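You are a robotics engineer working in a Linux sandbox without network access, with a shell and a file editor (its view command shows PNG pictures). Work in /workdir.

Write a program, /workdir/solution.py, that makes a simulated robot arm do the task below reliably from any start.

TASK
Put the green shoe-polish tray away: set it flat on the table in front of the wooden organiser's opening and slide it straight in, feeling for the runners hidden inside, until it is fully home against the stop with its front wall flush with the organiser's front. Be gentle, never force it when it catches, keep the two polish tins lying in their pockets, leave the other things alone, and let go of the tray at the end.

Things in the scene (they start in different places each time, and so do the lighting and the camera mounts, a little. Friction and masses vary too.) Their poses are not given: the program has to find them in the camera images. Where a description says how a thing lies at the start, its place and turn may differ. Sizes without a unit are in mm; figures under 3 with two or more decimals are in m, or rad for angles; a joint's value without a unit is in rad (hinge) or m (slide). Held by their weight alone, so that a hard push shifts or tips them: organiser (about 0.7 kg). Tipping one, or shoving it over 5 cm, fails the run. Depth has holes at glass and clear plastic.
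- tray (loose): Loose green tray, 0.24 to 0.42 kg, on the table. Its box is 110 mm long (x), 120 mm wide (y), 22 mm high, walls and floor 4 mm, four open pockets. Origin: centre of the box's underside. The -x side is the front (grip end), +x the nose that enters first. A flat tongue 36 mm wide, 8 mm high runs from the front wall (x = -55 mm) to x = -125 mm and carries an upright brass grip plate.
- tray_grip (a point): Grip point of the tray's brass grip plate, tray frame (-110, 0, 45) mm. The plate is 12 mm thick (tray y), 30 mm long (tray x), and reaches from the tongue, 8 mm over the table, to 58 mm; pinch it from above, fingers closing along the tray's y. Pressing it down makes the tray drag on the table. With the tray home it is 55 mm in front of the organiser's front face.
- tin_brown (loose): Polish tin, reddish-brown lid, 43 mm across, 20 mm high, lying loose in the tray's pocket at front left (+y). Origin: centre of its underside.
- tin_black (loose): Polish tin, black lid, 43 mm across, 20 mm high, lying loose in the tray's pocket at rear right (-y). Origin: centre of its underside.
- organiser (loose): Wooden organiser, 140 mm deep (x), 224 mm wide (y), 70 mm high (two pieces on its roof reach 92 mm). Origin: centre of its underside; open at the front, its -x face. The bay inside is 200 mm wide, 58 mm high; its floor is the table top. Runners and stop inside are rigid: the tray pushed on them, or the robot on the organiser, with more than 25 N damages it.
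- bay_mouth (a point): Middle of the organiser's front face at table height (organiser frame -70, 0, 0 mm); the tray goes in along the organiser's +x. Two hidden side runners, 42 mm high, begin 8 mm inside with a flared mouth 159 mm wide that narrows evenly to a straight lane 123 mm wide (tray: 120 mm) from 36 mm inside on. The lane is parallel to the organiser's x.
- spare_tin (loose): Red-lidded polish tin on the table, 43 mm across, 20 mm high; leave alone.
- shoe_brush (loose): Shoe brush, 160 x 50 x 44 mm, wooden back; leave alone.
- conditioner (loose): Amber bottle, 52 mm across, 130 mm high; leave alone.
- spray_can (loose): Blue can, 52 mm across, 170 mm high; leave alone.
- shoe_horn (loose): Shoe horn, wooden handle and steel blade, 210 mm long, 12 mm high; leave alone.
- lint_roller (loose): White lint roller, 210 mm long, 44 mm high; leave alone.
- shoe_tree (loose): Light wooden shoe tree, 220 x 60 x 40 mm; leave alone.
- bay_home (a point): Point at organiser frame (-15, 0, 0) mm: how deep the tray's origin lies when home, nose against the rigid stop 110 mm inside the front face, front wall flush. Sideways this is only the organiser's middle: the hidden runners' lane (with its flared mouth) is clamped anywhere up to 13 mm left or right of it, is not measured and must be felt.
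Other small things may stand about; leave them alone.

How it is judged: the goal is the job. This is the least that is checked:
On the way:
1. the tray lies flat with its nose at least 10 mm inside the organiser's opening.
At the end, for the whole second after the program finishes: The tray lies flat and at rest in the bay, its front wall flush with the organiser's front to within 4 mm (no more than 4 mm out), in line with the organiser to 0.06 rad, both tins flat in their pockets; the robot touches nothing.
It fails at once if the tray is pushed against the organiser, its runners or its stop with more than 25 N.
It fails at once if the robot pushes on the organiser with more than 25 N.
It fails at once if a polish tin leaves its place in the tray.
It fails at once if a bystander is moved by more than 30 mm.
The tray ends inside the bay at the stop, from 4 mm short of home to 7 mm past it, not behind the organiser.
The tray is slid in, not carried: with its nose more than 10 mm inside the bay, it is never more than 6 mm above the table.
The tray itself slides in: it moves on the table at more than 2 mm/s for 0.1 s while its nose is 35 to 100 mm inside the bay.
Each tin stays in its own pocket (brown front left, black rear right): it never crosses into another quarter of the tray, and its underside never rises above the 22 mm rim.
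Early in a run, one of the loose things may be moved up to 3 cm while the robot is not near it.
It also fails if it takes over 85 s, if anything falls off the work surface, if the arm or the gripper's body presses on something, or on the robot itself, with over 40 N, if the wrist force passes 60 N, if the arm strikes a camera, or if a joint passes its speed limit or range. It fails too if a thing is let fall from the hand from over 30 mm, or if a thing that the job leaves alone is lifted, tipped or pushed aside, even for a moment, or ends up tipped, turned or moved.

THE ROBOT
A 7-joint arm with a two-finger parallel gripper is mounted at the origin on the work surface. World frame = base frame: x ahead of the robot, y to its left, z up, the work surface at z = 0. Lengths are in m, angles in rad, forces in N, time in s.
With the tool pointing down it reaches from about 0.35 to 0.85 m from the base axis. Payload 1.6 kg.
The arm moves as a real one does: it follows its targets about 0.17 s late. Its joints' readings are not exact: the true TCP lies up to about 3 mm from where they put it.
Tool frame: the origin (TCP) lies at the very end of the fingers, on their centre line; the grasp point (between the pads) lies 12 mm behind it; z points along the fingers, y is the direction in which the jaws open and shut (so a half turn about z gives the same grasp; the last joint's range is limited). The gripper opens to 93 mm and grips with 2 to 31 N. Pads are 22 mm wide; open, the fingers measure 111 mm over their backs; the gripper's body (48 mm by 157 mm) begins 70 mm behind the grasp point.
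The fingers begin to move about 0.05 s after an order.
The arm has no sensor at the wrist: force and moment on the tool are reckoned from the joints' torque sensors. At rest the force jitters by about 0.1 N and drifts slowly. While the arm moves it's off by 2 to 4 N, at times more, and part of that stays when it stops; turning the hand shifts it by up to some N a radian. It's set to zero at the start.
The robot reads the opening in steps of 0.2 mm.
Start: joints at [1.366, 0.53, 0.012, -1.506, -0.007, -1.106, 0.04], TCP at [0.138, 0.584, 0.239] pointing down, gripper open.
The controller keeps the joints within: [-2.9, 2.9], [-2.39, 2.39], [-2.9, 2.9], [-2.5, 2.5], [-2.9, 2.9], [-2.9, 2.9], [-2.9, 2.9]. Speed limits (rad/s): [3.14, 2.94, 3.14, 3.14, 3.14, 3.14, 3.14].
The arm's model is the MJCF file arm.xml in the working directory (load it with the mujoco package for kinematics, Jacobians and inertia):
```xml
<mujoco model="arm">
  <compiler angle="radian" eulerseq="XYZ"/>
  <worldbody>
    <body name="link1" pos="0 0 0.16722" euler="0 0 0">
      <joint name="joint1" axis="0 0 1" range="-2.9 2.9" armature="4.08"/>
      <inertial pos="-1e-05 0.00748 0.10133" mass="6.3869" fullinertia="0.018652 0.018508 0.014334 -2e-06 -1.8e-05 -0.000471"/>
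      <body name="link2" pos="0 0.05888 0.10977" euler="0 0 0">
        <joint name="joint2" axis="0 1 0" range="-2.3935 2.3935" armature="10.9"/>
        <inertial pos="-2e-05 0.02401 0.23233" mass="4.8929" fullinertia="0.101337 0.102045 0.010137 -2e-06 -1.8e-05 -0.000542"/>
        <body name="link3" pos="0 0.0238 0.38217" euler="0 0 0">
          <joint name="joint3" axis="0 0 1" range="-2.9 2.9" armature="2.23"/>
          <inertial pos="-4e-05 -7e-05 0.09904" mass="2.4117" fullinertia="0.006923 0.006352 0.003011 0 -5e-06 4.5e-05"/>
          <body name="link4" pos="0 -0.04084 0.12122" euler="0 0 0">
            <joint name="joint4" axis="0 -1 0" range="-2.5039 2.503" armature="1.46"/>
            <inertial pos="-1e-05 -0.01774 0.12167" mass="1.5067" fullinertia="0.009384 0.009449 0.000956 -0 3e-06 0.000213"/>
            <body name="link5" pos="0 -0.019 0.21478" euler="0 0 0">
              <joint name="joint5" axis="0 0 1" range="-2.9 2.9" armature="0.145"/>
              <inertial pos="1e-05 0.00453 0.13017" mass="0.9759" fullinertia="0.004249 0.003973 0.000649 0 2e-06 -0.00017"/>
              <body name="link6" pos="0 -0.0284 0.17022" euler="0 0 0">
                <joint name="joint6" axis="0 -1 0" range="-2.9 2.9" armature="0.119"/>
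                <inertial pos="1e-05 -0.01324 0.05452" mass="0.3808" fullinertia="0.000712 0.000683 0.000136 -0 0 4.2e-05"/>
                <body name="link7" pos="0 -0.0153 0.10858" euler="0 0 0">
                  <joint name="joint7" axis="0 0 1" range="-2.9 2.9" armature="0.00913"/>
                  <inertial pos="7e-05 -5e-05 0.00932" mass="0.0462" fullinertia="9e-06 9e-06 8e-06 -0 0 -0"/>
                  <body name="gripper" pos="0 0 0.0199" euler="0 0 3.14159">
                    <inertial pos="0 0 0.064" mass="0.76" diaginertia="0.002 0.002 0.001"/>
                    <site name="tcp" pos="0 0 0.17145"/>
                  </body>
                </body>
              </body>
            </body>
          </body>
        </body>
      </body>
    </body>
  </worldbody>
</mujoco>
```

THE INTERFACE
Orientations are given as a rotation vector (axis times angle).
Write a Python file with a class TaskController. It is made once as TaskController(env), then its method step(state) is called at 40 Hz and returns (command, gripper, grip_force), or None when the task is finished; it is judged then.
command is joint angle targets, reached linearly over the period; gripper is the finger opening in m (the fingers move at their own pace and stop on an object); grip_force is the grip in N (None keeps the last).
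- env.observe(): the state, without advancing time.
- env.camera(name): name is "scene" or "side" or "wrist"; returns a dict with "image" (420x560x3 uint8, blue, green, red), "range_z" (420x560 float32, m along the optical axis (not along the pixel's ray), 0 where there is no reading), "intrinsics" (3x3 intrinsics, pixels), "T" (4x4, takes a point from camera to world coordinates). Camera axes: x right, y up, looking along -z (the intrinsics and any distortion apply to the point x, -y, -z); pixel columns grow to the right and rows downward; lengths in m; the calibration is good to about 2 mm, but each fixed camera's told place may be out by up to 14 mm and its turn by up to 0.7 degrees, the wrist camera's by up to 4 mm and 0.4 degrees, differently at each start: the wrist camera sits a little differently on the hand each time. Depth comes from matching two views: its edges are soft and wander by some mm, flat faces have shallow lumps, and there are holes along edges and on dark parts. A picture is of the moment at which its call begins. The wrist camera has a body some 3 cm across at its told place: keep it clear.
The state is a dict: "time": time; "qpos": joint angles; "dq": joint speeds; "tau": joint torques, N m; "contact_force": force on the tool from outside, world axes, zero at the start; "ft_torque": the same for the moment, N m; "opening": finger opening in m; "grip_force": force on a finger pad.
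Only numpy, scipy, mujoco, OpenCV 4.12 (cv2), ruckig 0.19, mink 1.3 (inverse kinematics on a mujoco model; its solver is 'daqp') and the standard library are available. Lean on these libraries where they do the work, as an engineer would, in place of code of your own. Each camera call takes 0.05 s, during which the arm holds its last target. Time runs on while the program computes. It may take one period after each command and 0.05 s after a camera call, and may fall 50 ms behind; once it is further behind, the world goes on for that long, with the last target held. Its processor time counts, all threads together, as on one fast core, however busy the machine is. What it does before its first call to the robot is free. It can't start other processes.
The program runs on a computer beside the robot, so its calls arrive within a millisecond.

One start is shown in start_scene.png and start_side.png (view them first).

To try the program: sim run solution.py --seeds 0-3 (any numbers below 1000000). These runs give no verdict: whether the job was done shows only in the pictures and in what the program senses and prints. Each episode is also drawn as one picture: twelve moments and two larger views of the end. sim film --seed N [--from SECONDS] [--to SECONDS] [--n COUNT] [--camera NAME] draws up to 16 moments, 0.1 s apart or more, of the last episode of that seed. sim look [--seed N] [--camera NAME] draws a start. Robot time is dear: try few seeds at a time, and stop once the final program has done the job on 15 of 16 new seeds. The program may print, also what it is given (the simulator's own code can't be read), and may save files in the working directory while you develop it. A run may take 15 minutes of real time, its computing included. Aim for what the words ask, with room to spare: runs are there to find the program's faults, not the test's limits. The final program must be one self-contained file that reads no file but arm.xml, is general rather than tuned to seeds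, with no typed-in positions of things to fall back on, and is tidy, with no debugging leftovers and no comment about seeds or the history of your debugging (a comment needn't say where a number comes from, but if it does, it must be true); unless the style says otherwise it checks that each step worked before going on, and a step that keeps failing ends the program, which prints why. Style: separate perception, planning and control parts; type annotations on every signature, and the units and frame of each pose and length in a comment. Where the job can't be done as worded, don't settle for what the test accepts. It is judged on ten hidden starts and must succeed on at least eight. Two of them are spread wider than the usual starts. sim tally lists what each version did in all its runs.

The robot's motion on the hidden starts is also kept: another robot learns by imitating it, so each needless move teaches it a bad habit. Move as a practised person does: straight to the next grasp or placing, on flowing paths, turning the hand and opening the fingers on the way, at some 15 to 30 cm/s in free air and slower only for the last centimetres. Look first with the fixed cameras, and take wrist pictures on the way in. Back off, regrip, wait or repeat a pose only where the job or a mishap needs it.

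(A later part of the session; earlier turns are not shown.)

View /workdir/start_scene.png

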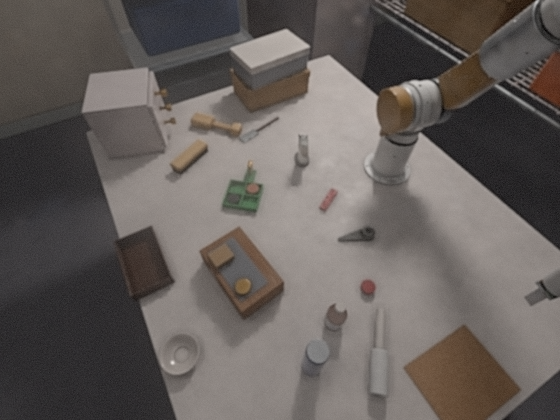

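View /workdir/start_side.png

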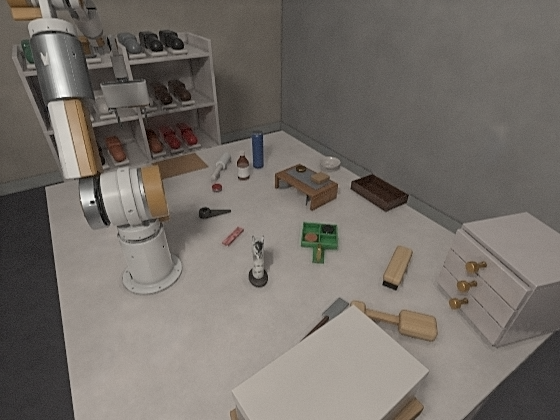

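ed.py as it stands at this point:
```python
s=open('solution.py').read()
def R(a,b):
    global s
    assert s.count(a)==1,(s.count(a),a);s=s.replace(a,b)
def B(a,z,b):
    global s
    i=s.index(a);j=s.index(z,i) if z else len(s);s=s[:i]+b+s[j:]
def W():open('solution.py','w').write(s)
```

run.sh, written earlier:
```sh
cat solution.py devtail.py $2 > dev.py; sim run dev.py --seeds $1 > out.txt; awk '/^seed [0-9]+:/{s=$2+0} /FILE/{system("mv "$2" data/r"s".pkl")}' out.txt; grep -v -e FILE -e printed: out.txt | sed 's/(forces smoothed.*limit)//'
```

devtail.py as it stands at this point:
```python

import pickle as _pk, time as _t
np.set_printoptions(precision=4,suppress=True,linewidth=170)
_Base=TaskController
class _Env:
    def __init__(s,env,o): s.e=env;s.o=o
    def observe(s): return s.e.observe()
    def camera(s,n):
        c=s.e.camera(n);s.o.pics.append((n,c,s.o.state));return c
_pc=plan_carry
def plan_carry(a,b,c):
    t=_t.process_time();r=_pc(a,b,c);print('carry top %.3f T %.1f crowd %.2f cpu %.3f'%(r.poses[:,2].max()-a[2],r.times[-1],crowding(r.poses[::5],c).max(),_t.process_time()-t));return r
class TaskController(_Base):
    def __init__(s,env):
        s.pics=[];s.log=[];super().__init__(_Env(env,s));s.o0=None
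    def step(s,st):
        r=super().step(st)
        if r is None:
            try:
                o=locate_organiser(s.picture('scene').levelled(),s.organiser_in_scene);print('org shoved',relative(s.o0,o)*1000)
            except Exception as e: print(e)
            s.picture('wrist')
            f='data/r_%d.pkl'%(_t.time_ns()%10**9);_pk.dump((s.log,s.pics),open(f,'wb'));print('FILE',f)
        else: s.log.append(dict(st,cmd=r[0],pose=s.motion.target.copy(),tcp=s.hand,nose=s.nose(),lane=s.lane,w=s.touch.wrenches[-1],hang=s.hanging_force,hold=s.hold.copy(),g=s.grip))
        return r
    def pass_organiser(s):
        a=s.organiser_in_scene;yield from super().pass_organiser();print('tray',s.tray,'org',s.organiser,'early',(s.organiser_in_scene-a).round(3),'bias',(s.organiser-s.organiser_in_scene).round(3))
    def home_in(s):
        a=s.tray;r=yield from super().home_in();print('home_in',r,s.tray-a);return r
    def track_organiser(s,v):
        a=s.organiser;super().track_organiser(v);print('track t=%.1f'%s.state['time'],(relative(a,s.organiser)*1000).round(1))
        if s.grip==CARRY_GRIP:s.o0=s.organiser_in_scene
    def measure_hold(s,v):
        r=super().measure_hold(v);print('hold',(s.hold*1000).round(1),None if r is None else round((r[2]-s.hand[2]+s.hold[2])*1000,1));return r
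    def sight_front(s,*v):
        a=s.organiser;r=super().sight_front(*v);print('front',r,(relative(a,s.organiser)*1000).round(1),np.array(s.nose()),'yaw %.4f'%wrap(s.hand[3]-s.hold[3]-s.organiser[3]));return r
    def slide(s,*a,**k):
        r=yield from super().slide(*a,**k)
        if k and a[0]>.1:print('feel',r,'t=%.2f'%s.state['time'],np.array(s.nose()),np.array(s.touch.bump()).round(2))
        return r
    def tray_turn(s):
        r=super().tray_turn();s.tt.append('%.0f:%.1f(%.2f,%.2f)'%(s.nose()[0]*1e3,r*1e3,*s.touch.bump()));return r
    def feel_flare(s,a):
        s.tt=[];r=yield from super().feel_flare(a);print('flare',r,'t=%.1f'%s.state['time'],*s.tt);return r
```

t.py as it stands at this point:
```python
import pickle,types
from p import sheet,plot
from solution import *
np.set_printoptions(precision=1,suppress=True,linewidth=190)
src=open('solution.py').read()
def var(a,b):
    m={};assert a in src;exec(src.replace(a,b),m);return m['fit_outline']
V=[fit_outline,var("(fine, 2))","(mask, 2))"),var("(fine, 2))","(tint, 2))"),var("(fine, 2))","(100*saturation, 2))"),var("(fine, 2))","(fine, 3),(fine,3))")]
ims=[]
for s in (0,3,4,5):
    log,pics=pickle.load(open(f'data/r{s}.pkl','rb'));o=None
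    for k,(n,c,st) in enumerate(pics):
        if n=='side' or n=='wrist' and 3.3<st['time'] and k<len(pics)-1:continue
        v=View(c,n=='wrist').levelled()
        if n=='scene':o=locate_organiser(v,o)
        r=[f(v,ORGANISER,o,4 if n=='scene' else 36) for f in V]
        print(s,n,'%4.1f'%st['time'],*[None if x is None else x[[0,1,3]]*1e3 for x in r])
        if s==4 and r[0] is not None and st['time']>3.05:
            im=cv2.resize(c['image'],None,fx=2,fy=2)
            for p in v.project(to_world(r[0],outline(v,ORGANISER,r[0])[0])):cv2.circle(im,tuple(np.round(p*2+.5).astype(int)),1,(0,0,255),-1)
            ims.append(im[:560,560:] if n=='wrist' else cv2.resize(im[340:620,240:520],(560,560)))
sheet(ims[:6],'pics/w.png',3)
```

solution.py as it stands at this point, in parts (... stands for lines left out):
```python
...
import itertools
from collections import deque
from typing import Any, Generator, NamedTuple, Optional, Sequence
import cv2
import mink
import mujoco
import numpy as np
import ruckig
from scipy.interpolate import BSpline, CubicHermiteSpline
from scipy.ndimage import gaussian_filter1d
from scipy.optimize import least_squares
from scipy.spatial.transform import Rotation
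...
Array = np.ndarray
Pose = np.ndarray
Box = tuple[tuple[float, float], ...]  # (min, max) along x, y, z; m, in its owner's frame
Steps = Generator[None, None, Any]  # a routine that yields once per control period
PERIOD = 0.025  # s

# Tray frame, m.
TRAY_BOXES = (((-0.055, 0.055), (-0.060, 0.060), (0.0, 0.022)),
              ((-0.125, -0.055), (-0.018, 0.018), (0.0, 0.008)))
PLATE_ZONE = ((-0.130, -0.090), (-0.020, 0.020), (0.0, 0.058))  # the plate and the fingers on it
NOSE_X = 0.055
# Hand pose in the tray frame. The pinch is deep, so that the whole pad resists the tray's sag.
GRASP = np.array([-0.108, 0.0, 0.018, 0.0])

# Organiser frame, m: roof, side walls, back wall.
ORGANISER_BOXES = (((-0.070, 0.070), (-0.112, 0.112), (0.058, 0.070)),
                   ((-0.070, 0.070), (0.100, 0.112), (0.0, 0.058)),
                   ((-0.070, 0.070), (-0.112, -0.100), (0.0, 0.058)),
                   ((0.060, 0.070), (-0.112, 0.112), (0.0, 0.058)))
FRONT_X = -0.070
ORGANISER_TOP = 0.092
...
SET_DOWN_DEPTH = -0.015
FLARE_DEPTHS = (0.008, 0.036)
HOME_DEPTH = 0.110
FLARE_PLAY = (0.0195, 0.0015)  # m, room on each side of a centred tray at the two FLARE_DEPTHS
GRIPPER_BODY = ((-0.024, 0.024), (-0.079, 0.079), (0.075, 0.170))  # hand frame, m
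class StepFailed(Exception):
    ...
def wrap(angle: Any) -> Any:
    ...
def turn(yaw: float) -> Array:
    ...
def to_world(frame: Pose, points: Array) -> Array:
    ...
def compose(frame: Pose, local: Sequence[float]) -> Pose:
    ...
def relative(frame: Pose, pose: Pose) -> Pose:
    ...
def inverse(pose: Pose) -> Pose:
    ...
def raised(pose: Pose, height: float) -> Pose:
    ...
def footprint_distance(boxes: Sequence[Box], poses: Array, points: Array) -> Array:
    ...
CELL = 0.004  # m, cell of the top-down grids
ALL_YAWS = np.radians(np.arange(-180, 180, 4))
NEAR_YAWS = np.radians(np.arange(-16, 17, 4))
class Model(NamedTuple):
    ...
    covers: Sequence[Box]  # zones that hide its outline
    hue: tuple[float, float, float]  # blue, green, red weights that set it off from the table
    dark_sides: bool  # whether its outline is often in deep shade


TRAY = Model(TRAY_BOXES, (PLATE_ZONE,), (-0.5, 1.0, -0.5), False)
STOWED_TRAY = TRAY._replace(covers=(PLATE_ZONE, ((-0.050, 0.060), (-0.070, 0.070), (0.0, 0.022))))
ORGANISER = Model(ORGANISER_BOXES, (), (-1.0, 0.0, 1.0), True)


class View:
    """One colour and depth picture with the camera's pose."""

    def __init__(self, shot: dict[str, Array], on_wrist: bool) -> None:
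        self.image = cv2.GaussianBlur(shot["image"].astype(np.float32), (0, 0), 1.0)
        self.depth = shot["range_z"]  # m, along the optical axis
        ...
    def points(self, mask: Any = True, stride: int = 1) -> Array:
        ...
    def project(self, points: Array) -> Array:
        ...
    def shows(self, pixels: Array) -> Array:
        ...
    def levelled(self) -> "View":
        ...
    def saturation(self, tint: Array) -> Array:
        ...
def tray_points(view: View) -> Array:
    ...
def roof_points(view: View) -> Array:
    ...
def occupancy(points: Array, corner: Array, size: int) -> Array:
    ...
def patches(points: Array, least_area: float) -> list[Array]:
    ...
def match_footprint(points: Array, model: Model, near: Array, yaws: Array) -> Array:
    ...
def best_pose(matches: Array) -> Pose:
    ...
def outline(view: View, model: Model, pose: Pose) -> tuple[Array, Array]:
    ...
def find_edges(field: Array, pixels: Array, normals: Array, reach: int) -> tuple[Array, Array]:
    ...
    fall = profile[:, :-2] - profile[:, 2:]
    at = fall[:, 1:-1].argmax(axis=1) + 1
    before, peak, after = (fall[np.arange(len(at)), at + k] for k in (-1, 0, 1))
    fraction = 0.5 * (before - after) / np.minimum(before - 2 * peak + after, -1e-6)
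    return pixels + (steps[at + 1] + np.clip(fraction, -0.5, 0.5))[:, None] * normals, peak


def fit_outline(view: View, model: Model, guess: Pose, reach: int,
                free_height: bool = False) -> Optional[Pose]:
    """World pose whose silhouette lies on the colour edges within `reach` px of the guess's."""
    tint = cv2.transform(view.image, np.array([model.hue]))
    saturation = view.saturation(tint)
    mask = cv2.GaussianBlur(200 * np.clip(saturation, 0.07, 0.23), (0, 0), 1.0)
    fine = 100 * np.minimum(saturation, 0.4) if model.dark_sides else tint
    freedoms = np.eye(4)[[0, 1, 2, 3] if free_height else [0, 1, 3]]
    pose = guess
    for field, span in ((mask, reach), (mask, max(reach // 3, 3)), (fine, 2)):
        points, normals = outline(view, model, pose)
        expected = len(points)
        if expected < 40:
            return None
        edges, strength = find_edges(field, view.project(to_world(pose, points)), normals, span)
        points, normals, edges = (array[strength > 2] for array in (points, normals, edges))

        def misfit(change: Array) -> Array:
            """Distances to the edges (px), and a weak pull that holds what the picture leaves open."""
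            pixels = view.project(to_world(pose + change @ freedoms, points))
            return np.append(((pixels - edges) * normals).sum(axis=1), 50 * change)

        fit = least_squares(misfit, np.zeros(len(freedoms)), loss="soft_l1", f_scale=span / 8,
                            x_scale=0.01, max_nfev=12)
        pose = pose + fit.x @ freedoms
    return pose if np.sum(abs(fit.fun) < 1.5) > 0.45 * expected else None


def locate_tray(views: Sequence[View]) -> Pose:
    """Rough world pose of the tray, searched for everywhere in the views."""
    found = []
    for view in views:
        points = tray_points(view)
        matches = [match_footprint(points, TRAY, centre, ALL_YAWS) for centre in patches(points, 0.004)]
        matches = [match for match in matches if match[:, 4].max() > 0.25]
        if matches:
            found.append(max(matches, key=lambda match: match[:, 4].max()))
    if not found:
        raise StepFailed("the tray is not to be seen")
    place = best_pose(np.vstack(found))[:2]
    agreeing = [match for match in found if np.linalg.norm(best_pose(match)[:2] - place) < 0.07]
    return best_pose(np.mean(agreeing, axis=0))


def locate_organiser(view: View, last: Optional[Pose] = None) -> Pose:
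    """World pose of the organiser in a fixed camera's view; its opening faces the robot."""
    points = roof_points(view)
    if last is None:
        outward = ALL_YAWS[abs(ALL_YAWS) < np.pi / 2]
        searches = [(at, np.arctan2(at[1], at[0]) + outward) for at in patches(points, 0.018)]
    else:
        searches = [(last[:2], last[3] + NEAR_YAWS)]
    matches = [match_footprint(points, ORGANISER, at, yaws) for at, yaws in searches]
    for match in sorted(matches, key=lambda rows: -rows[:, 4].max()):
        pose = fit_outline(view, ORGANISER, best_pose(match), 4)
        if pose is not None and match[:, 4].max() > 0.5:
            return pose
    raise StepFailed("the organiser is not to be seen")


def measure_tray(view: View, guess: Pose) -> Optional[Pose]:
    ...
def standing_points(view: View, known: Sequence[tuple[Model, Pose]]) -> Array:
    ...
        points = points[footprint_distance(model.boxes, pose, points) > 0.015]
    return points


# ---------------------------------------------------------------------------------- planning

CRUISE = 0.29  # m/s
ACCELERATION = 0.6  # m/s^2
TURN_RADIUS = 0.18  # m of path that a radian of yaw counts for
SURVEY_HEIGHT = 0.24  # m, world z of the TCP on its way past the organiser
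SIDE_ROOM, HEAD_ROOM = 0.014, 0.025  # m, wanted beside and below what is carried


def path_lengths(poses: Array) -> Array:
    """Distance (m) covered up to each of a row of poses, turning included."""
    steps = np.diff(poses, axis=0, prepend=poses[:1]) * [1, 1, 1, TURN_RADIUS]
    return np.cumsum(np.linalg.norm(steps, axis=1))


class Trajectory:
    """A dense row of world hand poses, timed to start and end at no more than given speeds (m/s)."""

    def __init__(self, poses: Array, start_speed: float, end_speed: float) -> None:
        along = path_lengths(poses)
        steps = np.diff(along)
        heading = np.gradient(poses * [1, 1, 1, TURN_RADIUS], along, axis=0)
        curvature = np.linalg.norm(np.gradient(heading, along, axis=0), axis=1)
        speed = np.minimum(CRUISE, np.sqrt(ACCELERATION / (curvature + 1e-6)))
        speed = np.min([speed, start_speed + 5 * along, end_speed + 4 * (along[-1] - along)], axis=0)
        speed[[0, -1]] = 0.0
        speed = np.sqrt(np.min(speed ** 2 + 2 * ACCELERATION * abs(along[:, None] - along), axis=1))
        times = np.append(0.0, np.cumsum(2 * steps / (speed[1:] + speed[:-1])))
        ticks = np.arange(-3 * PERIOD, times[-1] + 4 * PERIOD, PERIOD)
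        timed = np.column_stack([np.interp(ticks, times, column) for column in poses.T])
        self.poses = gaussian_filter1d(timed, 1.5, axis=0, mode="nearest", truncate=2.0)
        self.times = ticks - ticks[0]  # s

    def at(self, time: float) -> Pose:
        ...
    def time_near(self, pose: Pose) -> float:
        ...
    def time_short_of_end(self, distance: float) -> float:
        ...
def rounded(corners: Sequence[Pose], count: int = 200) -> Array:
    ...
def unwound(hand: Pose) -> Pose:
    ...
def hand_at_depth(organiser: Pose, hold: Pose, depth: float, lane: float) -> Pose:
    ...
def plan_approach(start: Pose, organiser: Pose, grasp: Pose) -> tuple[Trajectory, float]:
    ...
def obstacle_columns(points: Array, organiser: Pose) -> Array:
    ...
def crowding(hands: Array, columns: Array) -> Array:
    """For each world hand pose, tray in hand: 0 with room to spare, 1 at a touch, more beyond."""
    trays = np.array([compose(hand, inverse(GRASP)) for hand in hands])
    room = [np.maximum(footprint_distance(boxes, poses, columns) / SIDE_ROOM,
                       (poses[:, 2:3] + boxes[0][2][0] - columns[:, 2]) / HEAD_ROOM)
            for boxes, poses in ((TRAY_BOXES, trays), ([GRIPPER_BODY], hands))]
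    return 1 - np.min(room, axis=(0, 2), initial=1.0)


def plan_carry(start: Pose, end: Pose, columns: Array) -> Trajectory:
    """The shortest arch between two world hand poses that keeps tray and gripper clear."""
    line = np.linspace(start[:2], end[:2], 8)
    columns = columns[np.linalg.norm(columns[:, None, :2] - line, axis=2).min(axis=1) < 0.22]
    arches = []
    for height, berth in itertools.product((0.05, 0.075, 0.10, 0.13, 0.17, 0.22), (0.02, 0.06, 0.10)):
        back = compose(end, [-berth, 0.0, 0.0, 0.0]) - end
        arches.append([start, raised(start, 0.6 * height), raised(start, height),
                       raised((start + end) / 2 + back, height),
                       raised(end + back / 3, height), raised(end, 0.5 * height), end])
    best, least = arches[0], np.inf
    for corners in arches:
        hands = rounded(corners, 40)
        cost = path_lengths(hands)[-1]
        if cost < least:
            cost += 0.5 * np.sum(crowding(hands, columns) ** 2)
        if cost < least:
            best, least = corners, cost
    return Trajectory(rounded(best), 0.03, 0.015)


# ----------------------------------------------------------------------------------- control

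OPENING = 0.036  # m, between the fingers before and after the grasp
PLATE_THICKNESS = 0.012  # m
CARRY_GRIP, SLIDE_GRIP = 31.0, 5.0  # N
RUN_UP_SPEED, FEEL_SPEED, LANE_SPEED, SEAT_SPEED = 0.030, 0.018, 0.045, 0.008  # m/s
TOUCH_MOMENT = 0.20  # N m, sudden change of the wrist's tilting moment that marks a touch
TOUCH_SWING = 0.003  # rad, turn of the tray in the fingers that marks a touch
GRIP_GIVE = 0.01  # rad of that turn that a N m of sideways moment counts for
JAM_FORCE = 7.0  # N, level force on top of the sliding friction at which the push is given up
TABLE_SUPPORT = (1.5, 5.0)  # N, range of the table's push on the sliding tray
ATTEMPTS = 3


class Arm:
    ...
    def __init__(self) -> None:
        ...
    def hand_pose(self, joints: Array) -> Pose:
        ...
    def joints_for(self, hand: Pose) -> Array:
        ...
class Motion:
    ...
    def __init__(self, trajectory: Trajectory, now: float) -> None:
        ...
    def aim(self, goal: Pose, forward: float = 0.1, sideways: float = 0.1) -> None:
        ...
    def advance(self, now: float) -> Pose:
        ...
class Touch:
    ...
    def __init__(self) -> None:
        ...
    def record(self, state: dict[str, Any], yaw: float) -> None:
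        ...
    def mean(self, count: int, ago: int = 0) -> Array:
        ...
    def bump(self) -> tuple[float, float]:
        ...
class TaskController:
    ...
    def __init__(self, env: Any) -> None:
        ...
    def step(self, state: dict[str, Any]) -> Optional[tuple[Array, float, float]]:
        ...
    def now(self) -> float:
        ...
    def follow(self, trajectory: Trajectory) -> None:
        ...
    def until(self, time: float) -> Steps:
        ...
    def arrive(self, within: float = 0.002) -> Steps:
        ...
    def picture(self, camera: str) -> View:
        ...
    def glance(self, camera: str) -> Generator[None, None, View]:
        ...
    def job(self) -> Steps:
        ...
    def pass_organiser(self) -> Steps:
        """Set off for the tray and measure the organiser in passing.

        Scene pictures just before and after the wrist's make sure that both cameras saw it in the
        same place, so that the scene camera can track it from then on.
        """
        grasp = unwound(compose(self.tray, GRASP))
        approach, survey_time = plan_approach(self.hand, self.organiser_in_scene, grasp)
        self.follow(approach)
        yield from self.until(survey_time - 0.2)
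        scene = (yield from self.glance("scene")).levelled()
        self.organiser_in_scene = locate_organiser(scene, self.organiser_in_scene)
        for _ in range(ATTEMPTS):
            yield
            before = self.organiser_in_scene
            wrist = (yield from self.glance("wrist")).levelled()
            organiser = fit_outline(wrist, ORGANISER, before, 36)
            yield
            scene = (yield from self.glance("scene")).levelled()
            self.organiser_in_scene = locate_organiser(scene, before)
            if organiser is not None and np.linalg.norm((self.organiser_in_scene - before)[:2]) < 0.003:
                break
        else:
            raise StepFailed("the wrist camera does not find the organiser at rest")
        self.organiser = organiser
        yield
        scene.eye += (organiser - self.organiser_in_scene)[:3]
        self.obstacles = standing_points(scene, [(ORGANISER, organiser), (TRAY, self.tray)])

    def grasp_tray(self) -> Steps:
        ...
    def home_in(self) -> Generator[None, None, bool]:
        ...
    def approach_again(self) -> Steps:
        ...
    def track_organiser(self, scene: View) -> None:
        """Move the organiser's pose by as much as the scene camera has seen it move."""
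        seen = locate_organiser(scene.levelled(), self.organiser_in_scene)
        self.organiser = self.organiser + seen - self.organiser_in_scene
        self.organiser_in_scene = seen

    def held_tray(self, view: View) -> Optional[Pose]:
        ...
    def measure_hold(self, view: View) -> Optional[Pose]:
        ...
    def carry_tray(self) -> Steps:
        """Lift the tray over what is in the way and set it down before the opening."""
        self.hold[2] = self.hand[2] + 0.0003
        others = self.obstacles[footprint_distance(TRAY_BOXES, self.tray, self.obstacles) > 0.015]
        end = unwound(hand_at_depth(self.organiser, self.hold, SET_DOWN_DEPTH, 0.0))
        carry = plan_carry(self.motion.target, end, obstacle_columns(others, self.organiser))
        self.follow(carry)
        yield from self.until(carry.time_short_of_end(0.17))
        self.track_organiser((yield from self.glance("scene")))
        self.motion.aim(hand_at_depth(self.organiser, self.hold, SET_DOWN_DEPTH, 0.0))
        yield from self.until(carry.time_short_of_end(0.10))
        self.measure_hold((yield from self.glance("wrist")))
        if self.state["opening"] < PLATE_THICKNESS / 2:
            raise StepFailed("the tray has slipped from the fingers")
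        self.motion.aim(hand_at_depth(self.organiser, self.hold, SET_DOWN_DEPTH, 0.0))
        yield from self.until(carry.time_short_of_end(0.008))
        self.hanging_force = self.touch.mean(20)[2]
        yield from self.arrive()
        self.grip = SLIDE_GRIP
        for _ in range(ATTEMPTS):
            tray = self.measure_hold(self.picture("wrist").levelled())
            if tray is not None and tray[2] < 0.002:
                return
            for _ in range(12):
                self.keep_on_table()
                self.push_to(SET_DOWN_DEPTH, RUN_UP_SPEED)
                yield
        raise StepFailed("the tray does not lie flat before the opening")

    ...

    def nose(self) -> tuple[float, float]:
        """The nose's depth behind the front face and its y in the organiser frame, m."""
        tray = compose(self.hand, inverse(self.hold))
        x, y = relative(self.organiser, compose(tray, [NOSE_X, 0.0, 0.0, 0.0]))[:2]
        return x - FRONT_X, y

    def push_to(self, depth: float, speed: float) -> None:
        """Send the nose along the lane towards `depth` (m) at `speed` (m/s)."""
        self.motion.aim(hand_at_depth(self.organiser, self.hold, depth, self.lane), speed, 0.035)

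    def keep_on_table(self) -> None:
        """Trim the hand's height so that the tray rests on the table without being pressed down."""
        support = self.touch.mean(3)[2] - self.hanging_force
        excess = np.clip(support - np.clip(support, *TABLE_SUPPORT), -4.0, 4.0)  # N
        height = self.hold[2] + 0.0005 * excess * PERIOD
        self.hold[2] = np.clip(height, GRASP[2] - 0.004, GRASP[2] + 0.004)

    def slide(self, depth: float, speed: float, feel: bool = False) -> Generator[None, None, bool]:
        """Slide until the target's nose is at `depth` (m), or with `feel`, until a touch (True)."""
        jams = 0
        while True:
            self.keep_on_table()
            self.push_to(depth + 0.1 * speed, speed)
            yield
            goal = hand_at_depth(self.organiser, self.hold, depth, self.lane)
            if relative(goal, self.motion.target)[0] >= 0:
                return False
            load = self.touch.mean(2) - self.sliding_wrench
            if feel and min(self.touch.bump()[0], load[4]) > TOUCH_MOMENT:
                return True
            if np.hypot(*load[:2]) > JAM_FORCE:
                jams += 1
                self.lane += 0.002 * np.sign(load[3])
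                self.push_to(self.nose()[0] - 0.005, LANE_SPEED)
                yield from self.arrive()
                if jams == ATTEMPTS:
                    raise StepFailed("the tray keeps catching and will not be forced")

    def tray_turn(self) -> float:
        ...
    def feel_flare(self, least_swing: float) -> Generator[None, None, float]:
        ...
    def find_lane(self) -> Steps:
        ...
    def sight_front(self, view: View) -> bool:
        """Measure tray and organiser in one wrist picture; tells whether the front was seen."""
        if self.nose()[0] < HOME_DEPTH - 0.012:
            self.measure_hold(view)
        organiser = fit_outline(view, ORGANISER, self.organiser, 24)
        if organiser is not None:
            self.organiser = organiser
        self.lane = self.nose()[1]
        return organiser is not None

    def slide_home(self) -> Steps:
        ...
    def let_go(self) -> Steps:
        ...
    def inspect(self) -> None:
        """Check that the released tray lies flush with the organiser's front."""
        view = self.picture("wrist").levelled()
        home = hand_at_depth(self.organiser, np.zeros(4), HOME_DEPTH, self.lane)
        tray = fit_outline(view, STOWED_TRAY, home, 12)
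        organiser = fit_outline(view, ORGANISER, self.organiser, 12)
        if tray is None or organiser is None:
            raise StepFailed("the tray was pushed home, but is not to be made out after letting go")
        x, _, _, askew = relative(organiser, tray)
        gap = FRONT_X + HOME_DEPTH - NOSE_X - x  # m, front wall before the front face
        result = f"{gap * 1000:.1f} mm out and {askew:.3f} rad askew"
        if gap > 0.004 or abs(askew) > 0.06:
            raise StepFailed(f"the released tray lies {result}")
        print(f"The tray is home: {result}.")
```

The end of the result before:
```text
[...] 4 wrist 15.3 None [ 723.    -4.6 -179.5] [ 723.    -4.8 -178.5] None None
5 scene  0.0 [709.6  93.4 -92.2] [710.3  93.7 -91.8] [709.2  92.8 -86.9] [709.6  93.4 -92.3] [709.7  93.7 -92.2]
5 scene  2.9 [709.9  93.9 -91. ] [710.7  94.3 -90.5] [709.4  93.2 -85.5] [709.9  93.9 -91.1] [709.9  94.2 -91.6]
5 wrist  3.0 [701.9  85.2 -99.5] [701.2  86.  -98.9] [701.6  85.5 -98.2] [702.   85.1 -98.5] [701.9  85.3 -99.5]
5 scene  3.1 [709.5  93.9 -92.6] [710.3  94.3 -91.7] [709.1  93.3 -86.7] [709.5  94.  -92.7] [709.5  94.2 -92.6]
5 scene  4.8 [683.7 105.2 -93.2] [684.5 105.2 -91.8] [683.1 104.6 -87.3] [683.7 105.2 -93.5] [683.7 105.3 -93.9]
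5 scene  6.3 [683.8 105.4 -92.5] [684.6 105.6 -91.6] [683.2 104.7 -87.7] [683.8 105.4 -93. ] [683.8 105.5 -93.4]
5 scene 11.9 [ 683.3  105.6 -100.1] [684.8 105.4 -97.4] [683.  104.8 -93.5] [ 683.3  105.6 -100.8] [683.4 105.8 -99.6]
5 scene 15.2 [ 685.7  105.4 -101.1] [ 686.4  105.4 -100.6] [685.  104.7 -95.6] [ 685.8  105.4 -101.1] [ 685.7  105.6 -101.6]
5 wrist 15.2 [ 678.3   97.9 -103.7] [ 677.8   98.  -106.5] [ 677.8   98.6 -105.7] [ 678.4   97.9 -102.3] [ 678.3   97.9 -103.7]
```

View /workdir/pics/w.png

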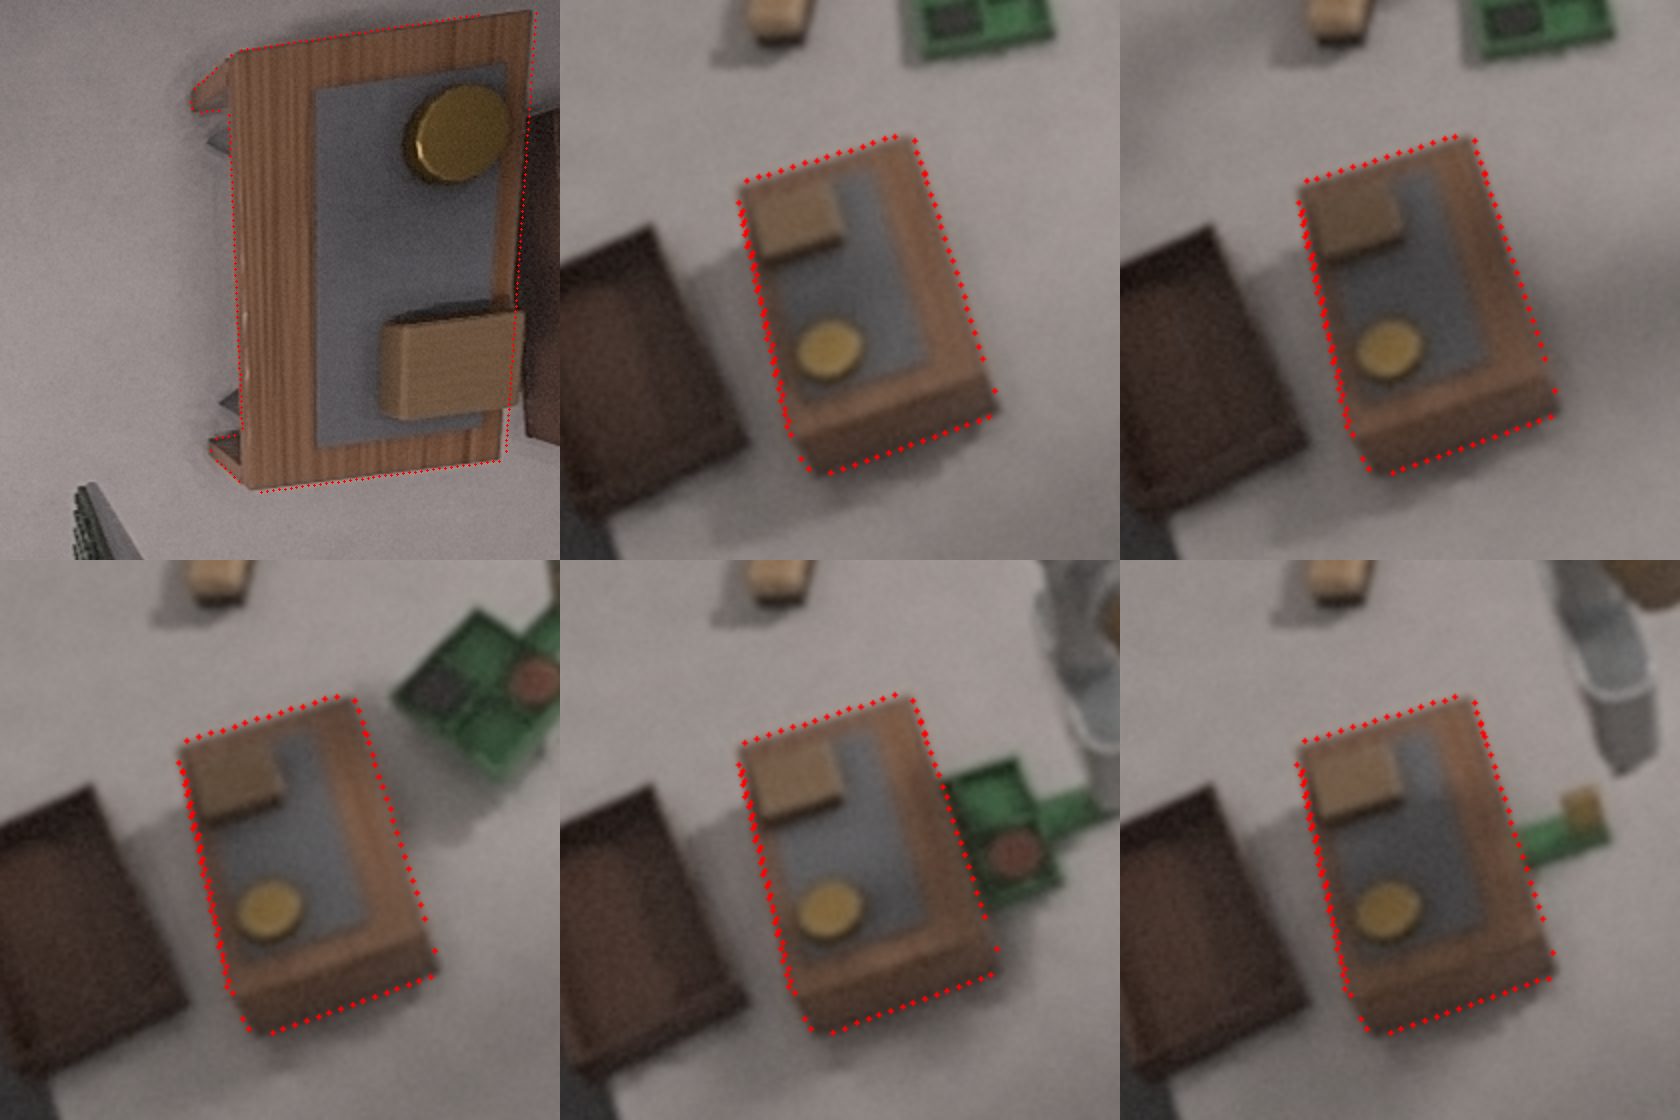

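```bash
cd /workdir; python - <<'E'
from ed import *
R('''(-1.0, 0.0, 1.0), True)
''','''(-1.0, 0.0, 1.0), True)
ORGANISER_FRONT = ORGANISER._replace(covers=(((0.040, 0.080), (-0.125, 0.125), (0.040, 0.075)),))
''')
B("def fit_outline","def locate_tray",'''def snap_outline(view: View, model: Model, pose: Pose, field: Array, reach: int,
                 freedoms: Array) -> tuple[Pose, float]:
    """Move a world pose along `freedoms` onto the field's edges within `reach` px of its outline.

    Also returns the share of the outline that then lies on an edge.
    """
    points, normals = outline(view, model, pose)
    expected = len(points)
    if expected < 40:
        return pose, 0.0
    edges, strength = find_edges(field, view.project(to_world(pose, points)), normals, reach)
    points, normals, edges = (array[strength > 2] for array in (points, normals, edges))

    def misfit(unknowns: Array) -> Array:
        """Distances to the edges (px), then weak pulls that hold what the picture leaves open."""
        change, swell = unknowns[:-1], 100 * unknowns[-1]  # swell: px by which all edges lie outward
        pixels = view.project(to_world(pose + change @ freedoms, points))
        return np.r_[((pixels - edges) * normals).sum(axis=1) + swell, 50 * change, 3 * swell]

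    fit = least_squares(misfit, np.zeros(len(freedoms) + 1), loss="soft_l1", f_scale=reach / 8,
                        x_scale=0.01, max_nfev=12)
    return pose + fit.x[:-1] @ freedoms, np.sum(abs(fit.fun[:len(points)]) < 2.0) / expected


def fit_outline(view: View, model: Model, guess: Pose, reach: int,
                free_height: bool = False) -> Optional[Pose]:
    """World pose whose silhouette lies on the colour edges within `reach` px of the guess's."""
    tint = cv2.transform(view.image, np.array([model.hue]))
    saturation = view.saturation(tint)
    mask = cv2.GaussianBlur(200 * np.clip(saturation, 0.07, 0.23), (0, 0), 1.0)
    fine = 100 * np.minimum(saturation, 0.4) if model.dark_sides else tint
    freedoms = np.eye(4)[[0, 1, 2, 3] if free_height else [0, 1, 3]]
    pose, found = guess, None
    for field, span in ((mask, reach), (mask, max(reach // 3, 3)), (fine, 2)):
        pose, share = snap_outline(view, model, pose, field, span, freedoms)
        if share > 0.45:
            found = pose
    return found


''')
R("50 * change, 3 * swell]","50 * change, stiffness * swell]")
R('''
    def misfit(unknowns''','''    stiffness = 3.0 if model.dark_sides else 300.0

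    def misfit(unknowns''')
R("fit_outline(wrist, ORGANISER, before","fit_outline(wrist, ORGANISER_FRONT, before")
R("fit_outline(view, ORGANISER, self.organiser, 24","fit_outline(view, ORGANISER_FRONT, self.organiser, 24")
R("fit_outline(view, ORGANISER, self.organiser, 12","fit_outline(view, ORGANISER_FRONT, self.organiser, 12")
R('''its opening faces the robot."""''','''its opening faces the robot.

    Given its `last` pose, it is looked for near there, and taken to be there still if hidden.
    """''')
R('''    raise StepFailed("the organiser is not to be seen")
''','''    if last is None:
        raise StepFailed("the organiser is not to be seen")
    return last
''')
R('''has seen it move."""''','''has clearly seen it move."""''')
R('''        self.organiser = self.organiser + seen - self.organiser_in_scene
        self.organiser_in_scene = seen
''','''        shift = seen - self.organiser_in_scene
        if np.hypot(*shift[:2]) > 0.0025 or abs(shift[3]) > 0.02:
            self.organiser, self.organiser_in_scene = self.organiser + shift, seen
''')
# carry
R("ACCELERATION = 0.6  # m/s^2","ACCELERATION, CARRY_ACCELERATION = 0.6, 0.4  # m/s^2")
R("below what is carried\n","below what is carried\nSAG = 0.040  # m, by which a heavy tray's nose may sink as the plate turns in the fingers\n")
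R("end_speed: float) -> None:","end_speed: float,\n                 acceleration: float = ACCELERATION) -> None:")
R("np.sqrt(ACCELERATION /","np.sqrt(acceleration /");R("2 * ACCELERATION *","2 * acceleration *")
R("np.array([compose(hand, inverse(GRASP)) for","np.array([raised(compose(hand, inverse(GRASP)), -SAG) for")
B("    arches = []","    best, least = arches",'''    heights = (0.05, 0.08, 0.11, 0.14, 0.17, 0.22)  # m, of the lift
    berths = (0.02, 0.06, 0.10, 0.15)  # m, by which the path's middle bows away from the organiser
    leads = (0.0, -0.3, 0.3)  # share of the turn that is made early
    arches = []
    for height, berth, lead in itertools.product(heights, berths, leads):
        back = compose(end, [-berth, 0.0, 0.0, 0.0]) - end
        middle = (start + end) / 2 + back + [0.0, 0.0, height, lead * (end[3] - start[3])]
        arches.append([start, raised(start, 0.6 * height), raised(start + back / 3, height), middle,
                       raised(end + back / 3, height), raised(end, 0.5 * height), end])
''')
R("0.03, 0.015)","0.02, 0.015, CARRY_ACCELERATION)")
R("[-0.108, 0.0, 0.018, 0.0]","[-0.106, 0.0, 0.016, 0.0]")
R("+ 0.0003\n","+ 0.0005\n")
R("carry.time_short_of_end(0.008)","carry.time_short_of_end(0.035)")
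R("self.touch.mean(20)[2]","self.touch.mean(16)[2]")
R("GRASP[2] - 0.004, GRASP[2] + 0.004","GRASP[2] - 0.002, GRASP[2] + 0.005")
R("0.045, 0.008  #","0.045, 0.006  #")
R("TOUCH_SWING = 0.003","TOUCH_SWING = 0.002")
B("    def nose(","    def push_to",'''    def nose(self, hand: Optional[Pose] = None) -> tuple[float, float]:
        """The nose's depth and its y in the organiser frame (m), now or at a world hand pose."""
        tray = compose(self.hand if hand is None else hand, inverse(self.hold))
        x, y = relative(self.organiser, compose(tray, [NOSE_X, 0.0, 0.0, 0.0]))[:2]
        return x - FRONT_X, y

''')
R('''            goal = hand_at_depth(self.organiser, self.hold, depth, self.lane)
            if relative(goal, self.motion.target)[0] >= 0:
''','''            if self.nose(self.motion.target)[0] >= depth:
''')
B("    def feel_flare","    def sight_front",'''    def feel_flare(self) -> Generator[None, None, float]:
        """Creep through the flare; returns 1 if a runner pushes the nose left, -1 if right, else 0.

        A touch swings the tray in the light grip; with a bump at the wrist, a slight swing counts.
        """
        at_rest = self.tray_turn()
        while (depth := self.nose(self.motion.target)[0]) < FLARE_DEPTHS[1] + 0.004:
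            bumped = yield from self.slide(depth + 0.002, FEEL_SPEED, feel=True)
            swing = self.tray_turn() - at_rest
            if abs(swing) > TOUCH_SWING * (0.25 if bumped else 1.0):
                return np.sign(swing + GRIP_GIVE * self.touch.bump()[1])
            at_rest += 0.2 * swing
        return 0.0

    def find_lane(self) -> Steps:
        """Get the nose between the runners: a touch's side and depth tell where the lane lies."""
        stood = self.organiser[:2]  # m, world
        self.sliding_wrench = self.touch.mean(4)
        yield from self.slide(0.013, RUN_UP_SPEED)
        self.sliding_wrench = self.touch.mean(8)
        for _ in range(2 * ATTEMPTS):
            side = yield from self.feel_flare()
            depth, across = self.nose()
            if side:
                self.lane = across + side * np.interp(depth - TOUCH_TRAVEL, FLARE_DEPTHS, FLARE_PLAY)
            if side and depth < FLARE_DEPTHS[1] - 0.002:
                self.push_to(depth + 0.001, FEEL_SPEED)
                yield from self.arrive(0.005)
                yield from self.slide(depth + 0.008, FEEL_SPEED)
                continue
            yield from self.slide(FLARE_DEPTHS[1] + 0.011, RUN_UP_SPEED)
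            self.track_organiser(self.picture("scene"))
            depth, across = self.nose()
            self.lane = np.clip(self.lane, across - 0.001, across + 0.001)
            if depth > FLARE_DEPTHS[1] + 0.001:
                return
            if np.linalg.norm(self.organiser[:2] - stood) > 0.025:
                break
            # The organiser gave way instead: draw back, so that the runner can be felt afresh.
            self.push_to(depth - 0.010, RUN_UP_SPEED)
            yield from self.arrive()
            yield from self.slide(depth - 0.003, FEEL_SPEED)
        raise StepFailed("the tray does not find the lane between the runners")

''')
R("GRIP_GIVE = 0.01 ","TOUCH_TRAVEL = 0.0015  # m, that the nose advances before a touch is noticed\nGRIP_GIVE = 0.005 ")
W()
d=open('devtail.py').read()
d=d.replace("feel_flare(s,a)","feel_flare(s)").replace("feel_flare(a)","feel_flare()").replace("*s.tt)","*s.tt[-4:])")
open('devtail.py','w').write(d)
E
cat > t.py <<'E'
import pickle
from solution import *
np.set_printoptions(precision=1,suppress=True,linewidth=190)
A=Arm()
for s in (0,3,4,5):
    log,pics=pickle.load(open(f'data/r{s}.pkl','rb'));o=None;sw=[]
    for k,(n,c,st) in enumerate(pics):
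        if n=='wrist' and 9.5<st['time']<11.5:
            h=A.hand_pose(st['qpos']);sw.append(relative(h,fit_outline(View(c,True),TRAY,compose(h,[.108,0,-.019,0]),20,True))[3]*1e3)
        if n=='side' or n=='wrist' and 3.3<st['time'] and k<len(pics)-5:continue
        v=View(c,n=='wrist').levelled()
        if n=='scene':r=o=locate_organiser(v,o)
        else:
            r=fit_outline(v,ORGANISER_FRONT,o if st['time']<4 else o+b,36)
            if st['time']<4:b=r-o
        print(s,n,'%4.1f'%st['time'],None if r is None else r[[0,1,3]]*1e3)
    print(np.array(sw))
E
python t.py
```

```text
0 scene  0.0 [ 705.    82.4 -202.3]
0 scene  2.7 [ 705.6   82.7 -201. ]
0 wrist  2.8 [ 704.2   88.4 -199.5]
0 scene  3.0 [ 705.4   82.6 -202.4]
0 scene  5.1 [ 707.9   65.5 -201.6]
0 scene  6.9 [ 707.9   65.3 -202.9]
0 scene 12.3 [ 708.4   63.8 -191.8]
0 wrist 13.1 [ 706.6   69.  -193.9]
0 wrist 14.6 [ 708.2   69.3 -195. ]
0 wrist 15.8 [ 707.3   70.  -195.6]
0 scene 15.8 [ 709.8   64.3 -192.9]
0 wrist 15.8 [ 706.5   70.2 -195.1]
[3.1 3.2 3.  3.1 3.  3.1 3.5 5.5 6.2 1.7]
3 scene  0.0 [677.1 119.3  32.7]
3 scene  2.7 [698.  111.   33.7]
3 wrist  2.8 [694.7 103.   22.5]
3 scene  2.9 [697.9 111.4  33.8]
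3 scene  5.2 [698.  111.2  33.3]
3 scene  7.9 [697.6 111.3  33.9]
3 scene 13.4 [698.5 111.7  27.1]
3 wrist 14.2 [696.9 101.1  19. ]
3 wrist 15.7 [698.7 103.7  17.4]
3 wrist 16.9 [697.3 100.9  13. ]
3 scene 16.9 [699.2 111.9  30.1]
3 wrist 16.9 [697.6 100.9  13.2]
[0.3 0.4 0.9 1.4 1.3 1.4 1.6 1.2 0.7]
4 scene  0.0 [ 705.1   10.7 -168.5]
4 scene  2.8 [ 705.    10.7 -168.9]
4 wrist  2.9 [ 721.7   -2.  -178. ]
4 scene  3.0 [ 723.     1.4 -163.7]
4 wrist  3.1 [ 721.8   -1.9 -173.9]
4 scene  3.3 [ 723.     2.  -165.3]
4 scene  5.2 [ 722.7    2.2 -162.8]
4 scene  7.3 [ 722.4    2.1 -166.9]
4 scene 12.1 [ 722.8    1.4 -158.6]
4 wrist 12.9 [ 721.9   -5.  -181.8]
4 wrist 14.2 [ 723.3   -2.2 -179.6]
4 wrist 15.3 [ 721.1   -3.8 -179.8]
4 scene 15.3 [ 724.2    1.8 -169.9]
4 wrist 15.3 [ 721.1   -3.8 -179. ]
[4.1 4.1 3.9 4.1 4.  4.  3.9 3.9 3.9 4.  4.  4.  4.1]
5 scene  0.0 [710.5  95.2 -91. ]
5 scene  2.9 [710.9  95.9 -90.2]
5 wrist  3.0 [700.9  86.3 -98.1]
5 scene  3.1 [710.4  95.7 -90.5]
5 scene  4.8 [684.7 107.1 -91.4]
5 scene  6.3 [684.9 107.3 -91.4]
5 scene 11.9 [684.7 106.9 -97.6]
5 wrist 12.7 [ 675.1   98.5 -101.6]
5 wrist 14.1 [ 677.3   97.  -103. ]
5 wrist 15.2 [ 677.2   98.6 -104.9]
5 scene 15.2 [ 686.6  106.9 -100.7]
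5 wrist 15.2 [ 677.2   98.4 -104.7]
[-4.1 -2.  -3.5 -3.4 -3.4 -3.5 -3.4 -1.3 -1.3]
```

```bash
cd /workdir; sh run.sh 4,6,7,8,9,10,11 | grep -v drawn
```

```text
seed 4: ran (17.15 s, 0.1 s of it while the program computed)
  peaks : {'wrist_N': 5.51, 'joint_speed': 0.49}
    tray [ 0.5112 -0.2514  0.      1.2566] org [ 0.7218 -0.0019  0.     -0.175 ] early [ 0.018 -0.009  0.     0.003] bias [-0.001 -0.004  0.    -0.01 ]
    home_in True [-0.002   0.0021  0.      0.0001]
    track t=5.2 [0. 0. 0. 0.]
    carry top 0.051 T 3.4 crowd 0.00 cpu 0.019
    track t=7.5 [0. 0. 0. 0.]
    hold [-106.4    0.2   17.6   -5.1] -5.2
    hold [-107.2    0.5   17.6   -5.4] -0.5
    flare 0.0 t=12.1 33:4.7(-0.02,0.03) 35:4.6(-0.13,0.04) 38:4.9(-0.06,0.01) 40:4.7(-0.06,0.03)
    track t=12.4 [0. 0. 0. 0.]
    hold [-107.1    0.5   17.6   -4.5] -0.1
    front True [ 1.  -3.2  0.  -4.2] [0.0727 0.0029] yaw 0.0033
    feel True t=14.32 [0.1084 0.0029] [ 0.21 -0.02]
    front True [-0.7  0.   0.   4.3] [0.1094 0.0025] yaw -0.0042
    The tray is home: -1.4 mm out and -0.002 rad askew.
    org shoved [ 0.2987 -0.1853  0.      0.4284]
seed 6: ran (17.64 s, 0.09 s of it while the program computed)
  peaks : {'wrist_N': 4.57, 'joint_speed': 0.26}
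    tray [ 0.6254 -0.282   0.     -1.117 ] org [ 0.7264  0.0383  0.     -0.0558] early [ 0.023 -0.002  0.    -0.001] bias [-0.01  -0.008  0.    -0.007]
    home_in True [-0.0075 -0.007   0.     -0.0186]
    track t=5.0 [0. 0. 0. 0.]
    carry top 0.051 T 3.0 crowd 0.15 cpu 0.026
    track t=7.1 [0. 0. 0. 0.]
    hold [-105.1    1.6   17.1   -6. ] 0.8
    hold [-105.8    1.8   17.1   -5.1] -1.1
    flare 1.0 t=10.2 15:2.8(0.03,0.00) 17:2.8(0.06,0.01) 19:2.8(0.12,-0.09) 20:3.9(0.23,0.02)
    flare 0.0 t=12.3 33:2.6(-0.02,-0.01) 35:2.7(0.01,-0.01) 37:2.7(0.05,-0.05) 39:2.7(0.00,-0.01)
    track t=12.5 [0. 0. 0. 0.]
    hold [-105.7    1.9   17.1   -2.5] -0.4
    front True [ 0.5 -0.7  0.  -1.2] [0.0728 0.0128] yaw -0.0014
    feel True t=14.82 [0.1104 0.0126] [ 0.22 -0.06]
    front True [1.3 0.  0.  1.6] [0.1094 0.0124] yaw -0.0019
    The tray is home: -2.8 mm out and -0.005 rad askew.
    org shoved [ 0.4526 -0.3971  0.      6.134 ]
seed 7: ran (18.02 s, 0.12 s of it while the program computed)
  peaks : {'wrist_N': 5.04, 'joint_speed': 0.27}
    tray [ 0.5565 -0.2821  0.      0.1396] org [ 0.7202  0.1368  0.     -0.11  ] early [-0.    -0.     0.     0.001] bias [ 0.005 -0.002  0.     0.003]
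    home_in True [ 0.0042 -0.0067  0.     -0.0267]
    track t=5.2 [-12.9  -9.    0.   -0. ]
    carry top 0.051 T 3.3 crowd 0.00 cpu 0.015
    track t=7.6 [0. 0. 0. 0.]
    hold [-104.9   -0.8   17.5   -1.9] -0.9
    hold [-105.8   -1.2   17.5   -2.5] -0.8
    flare -1.0 t=11.5 24:4.1(-0.04,0.07) 27:4.3(-0.03,-0.02) 28:3.9(0.03,-0.20) 30:1.4(0.08,-0.46)
    flare 0.0 t=12.6 36:4.0(0.05,-0.03) 38:4.0(-0.00,0.10)
    track t=12.8 [0. 0. 0. 0.]
    hold [-106.    -1.    17.4   -4.3] -0.4
    front True [  0.6  -1.1   0.  -16.5] [ 0.0728 -0.0056] yaw 0.0182
    feel True t=15.19 [ 0.1108 -0.0058] [0.25 0.06]
    front True [2.  0.  0.  0.8] [ 0.1095 -0.0057] yaw -0.0009
    The tray is home: -2.3 mm out and 0.002 rad askew.
    org shoved [  1.4919   0.8721   0.     -11.3497]
seed 8: ran (16.96 s, 0.08 s of it while the program computed)
  peaks : {'wrist_N': 4.95, 'joint_speed': 0.34}
    tray [ 0.5222 -0.2161  0.     -1.4661] org [0.7101 0.0934 0.     0.1042] early [ 0.016  0.004  0.    -0.007] bias [-0.007 -0.007  0.     0.001]
    home_in True [-0.0043  0.0058  0.      0.0346]
    track t=4.8 [0. 0. 0. 0.]
    carry top 0.051 T 2.9 crowd 0.00 cpu 0.019
    track t=6.8 [0. 0. 0. 0.]
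    hold [-105.3   -0.9   17.3    6.5] -0.7
    hold [-105.9   -1.5   17.3    6.6] -0.6
    flare 1.0 t=10.0 15:-3.2(-0.02,-0.04) 17:-3.2(0.03,-0.00) 19:-2.5(0.17,0.17) 20:-0.1(0.22,0.23)
    flare -1.0 t=11.9 30:-2.9(-0.02,0.01) 32:-3.4(0.07,-0.13) 34:-5.7(0.16,-0.29) 37:-7.0(-0.11,0.06)
    track t=12.2 [0. 0. 0. 0.]
    hold [-105.8   -1.5   17.3    4.7] -0.1
    front True [-0.5  1.8  0.  -5.5] [0.0741 0.0098] yaw 0.0074
    feel True t=14.13 [0.1085 0.0098] [ 0.22 -0.06]
    front True [-0.1  0.   0.   3.2] [0.109  0.0095] yaw -0.0032
    The tray is home: -0.4 mm out and -0.001 rad askew.
    org shoved [ 1.2279 -0.6516  0.      2.9571]
seed 9: ran (17.24 s, 0.09 s of it while the program computed)
  peaks : {'wrist_N': 6.6, 'joint_speed': 0.45}
    tray [ 0.4988 -0.146   0.      1.3963] org [0.6524 0.1642 0.     0.1067] early [0.019 0.008 0.    0.001] bias [ 0.01  -0.004  0.    -0.001]
    home_in True [ 0.0065 -0.0063  0.      0.0159]
    track t=4.6 [0. 0. 0. 0.]
    carry top 0.051 T 3.4 crowd 0.00 cpu 0.024
    track t=7.0 [0. 0. 0. 0.]
    hold [-108.1    1.9   17.6   -4.9] 0.1
    hold [-107.9    1.6   17.6   -4.3] -0.6
    flare 1.0 t=10.8 22:0.2(-0.01,-0.01) 25:0.4(-0.02,-0.04) 27:1.4(0.11,0.08) 27:2.4(0.24,0.22)
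    flare 0.0 t=12.2 31:-3.6(0.24,-0.19) 35:-4.5(0.00,-0.16) 38:-4.4(-0.21,0.14) 40:-3.7(-0.01,0.02)
    track t=12.4 [0. 0. 0. 0.]
    hold [-108.     1.6   17.6    4.8] -0.2
    front True [ -0.5  -0.9   0.  -19. ] [0.0741 0.0077] yaw 0.0101
    feel True t=14.42 [0.1087 0.0076] [ 0.23 -0.04]
    front True [-0.1  0.   0.   9.8] [0.1095 0.0071] yaw -0.0096
    The tray is home: -0.9 mm out and 0.002 rad askew.
    org shoved [  1.5545  -0.1905   0.     -11.7077]
seed 10: ran (16.96 s, 0.08 s of it while the program computed)
  peaks : {'wrist_N': 5.51, 'joint_speed': 0.58}
    tray [ 0.5108 -0.1011  0.      1.7453] org [ 0.6976 -0.0424  0.     -0.1435] early [-0.  0.  0. -0.] bias [ 0.001 -0.01   0.     0.008]
    home_in True [-0.002  -0.011   0.      0.0227]
    track t=4.7 [  9.4 -19.1   0.    1.2]
    carry top 0.051 T 3.1 crowd 0.00 cpu 0.020
    track t=6.8 [0. 0. 0. 0.]
    hold [-105.2   -2.4   17.6   -2.5] -8.7
    hold [-106.5   -2.    17.6   -0.1] -0.8
    flare 1.0 t=10.6 22:1.0(0.02,-0.16) 24:0.9(-0.03,-0.04) 27:0.9(0.02,-0.11) 28:3.2(0.20,0.22)
    flare -1.0 t=11.5 32:-1.7(0.30,-0.18) 34:-3.1(0.25,-0.18)
    track t=11.9 [0. 0. 0. 0.]
    hold [-106.6   -1.7   17.6   -6.1] 0.3
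    front True [ -1.    4.9   0.  -22.2] [0.075  0.0002] yaw 0.0286
    feel True t=14.13 [0.1101 0.0001] [ 0.23 -0.04]
    front True [1.5 0.  0.  6.6] [ 0.1092 -0.0003] yaw -0.0066
    The tray is home: -0.9 mm out and -0.006 rad askew.
    org shoved [ 3.3776  1.0972  0.     -6.1114]
seed 11: ran (16.96 s, 0.11 s of it while the program computed)
  peaks : {'wrist_N': 6.25, 'joint_speed': 0.35}
    tray [ 0.5307 -0.2385  0.      0.1396] org [ 0.6705 -0.0136  0.     -0.1982] early [ 0.     0.     0.    -0.001] bias [-0.005 -0.002  0.    -0.011]
    home_in True [-0.0069  0.001   0.     -0.001 ]
    track t=4.9 [-13.4  22.8   0.   -2.1]
    carry top 0.051 T 2.9 crowd 0.00 cpu 0.019
    track t=6.8 [0. 0. 0. 0.]
    hold [-106.5    1.7   17.5   -6.7] -3.1
    hold [-107.     0.5   17.5   -7.1] -0.8
    flare -1.0 t=10.7 25:0.4(-0.01,0.00) 27:0.5(0.04,0.00) 28:-0.2(0.26,-0.19) 29:-1.5(0.29,-0.27)
    flare 1.0 t=11.7 34:0.7(0.23,0.10) 35:2.0(0.27,0.23)
    track t=12.0 [0. 0. 0. 0.]
    hold [-106.8    0.7   17.3   -0.9] -0.3
    front True [-0.3  2.7  0.  -0.5] [ 0.0733 -0.0087] yaw -0.0055
    feel True t=14.13 [ 0.1096 -0.0087] [0.22 0.13]
    front True [ 0.5 -0.   0.  -0.5] [ 0.1092 -0.0087] yaw 0.0004
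    The tray is home: -2.1 mm out and -0.001 rad askew.
    org shoved [ 1.1008  0.7834  0.     -2.2656]
7 run
```

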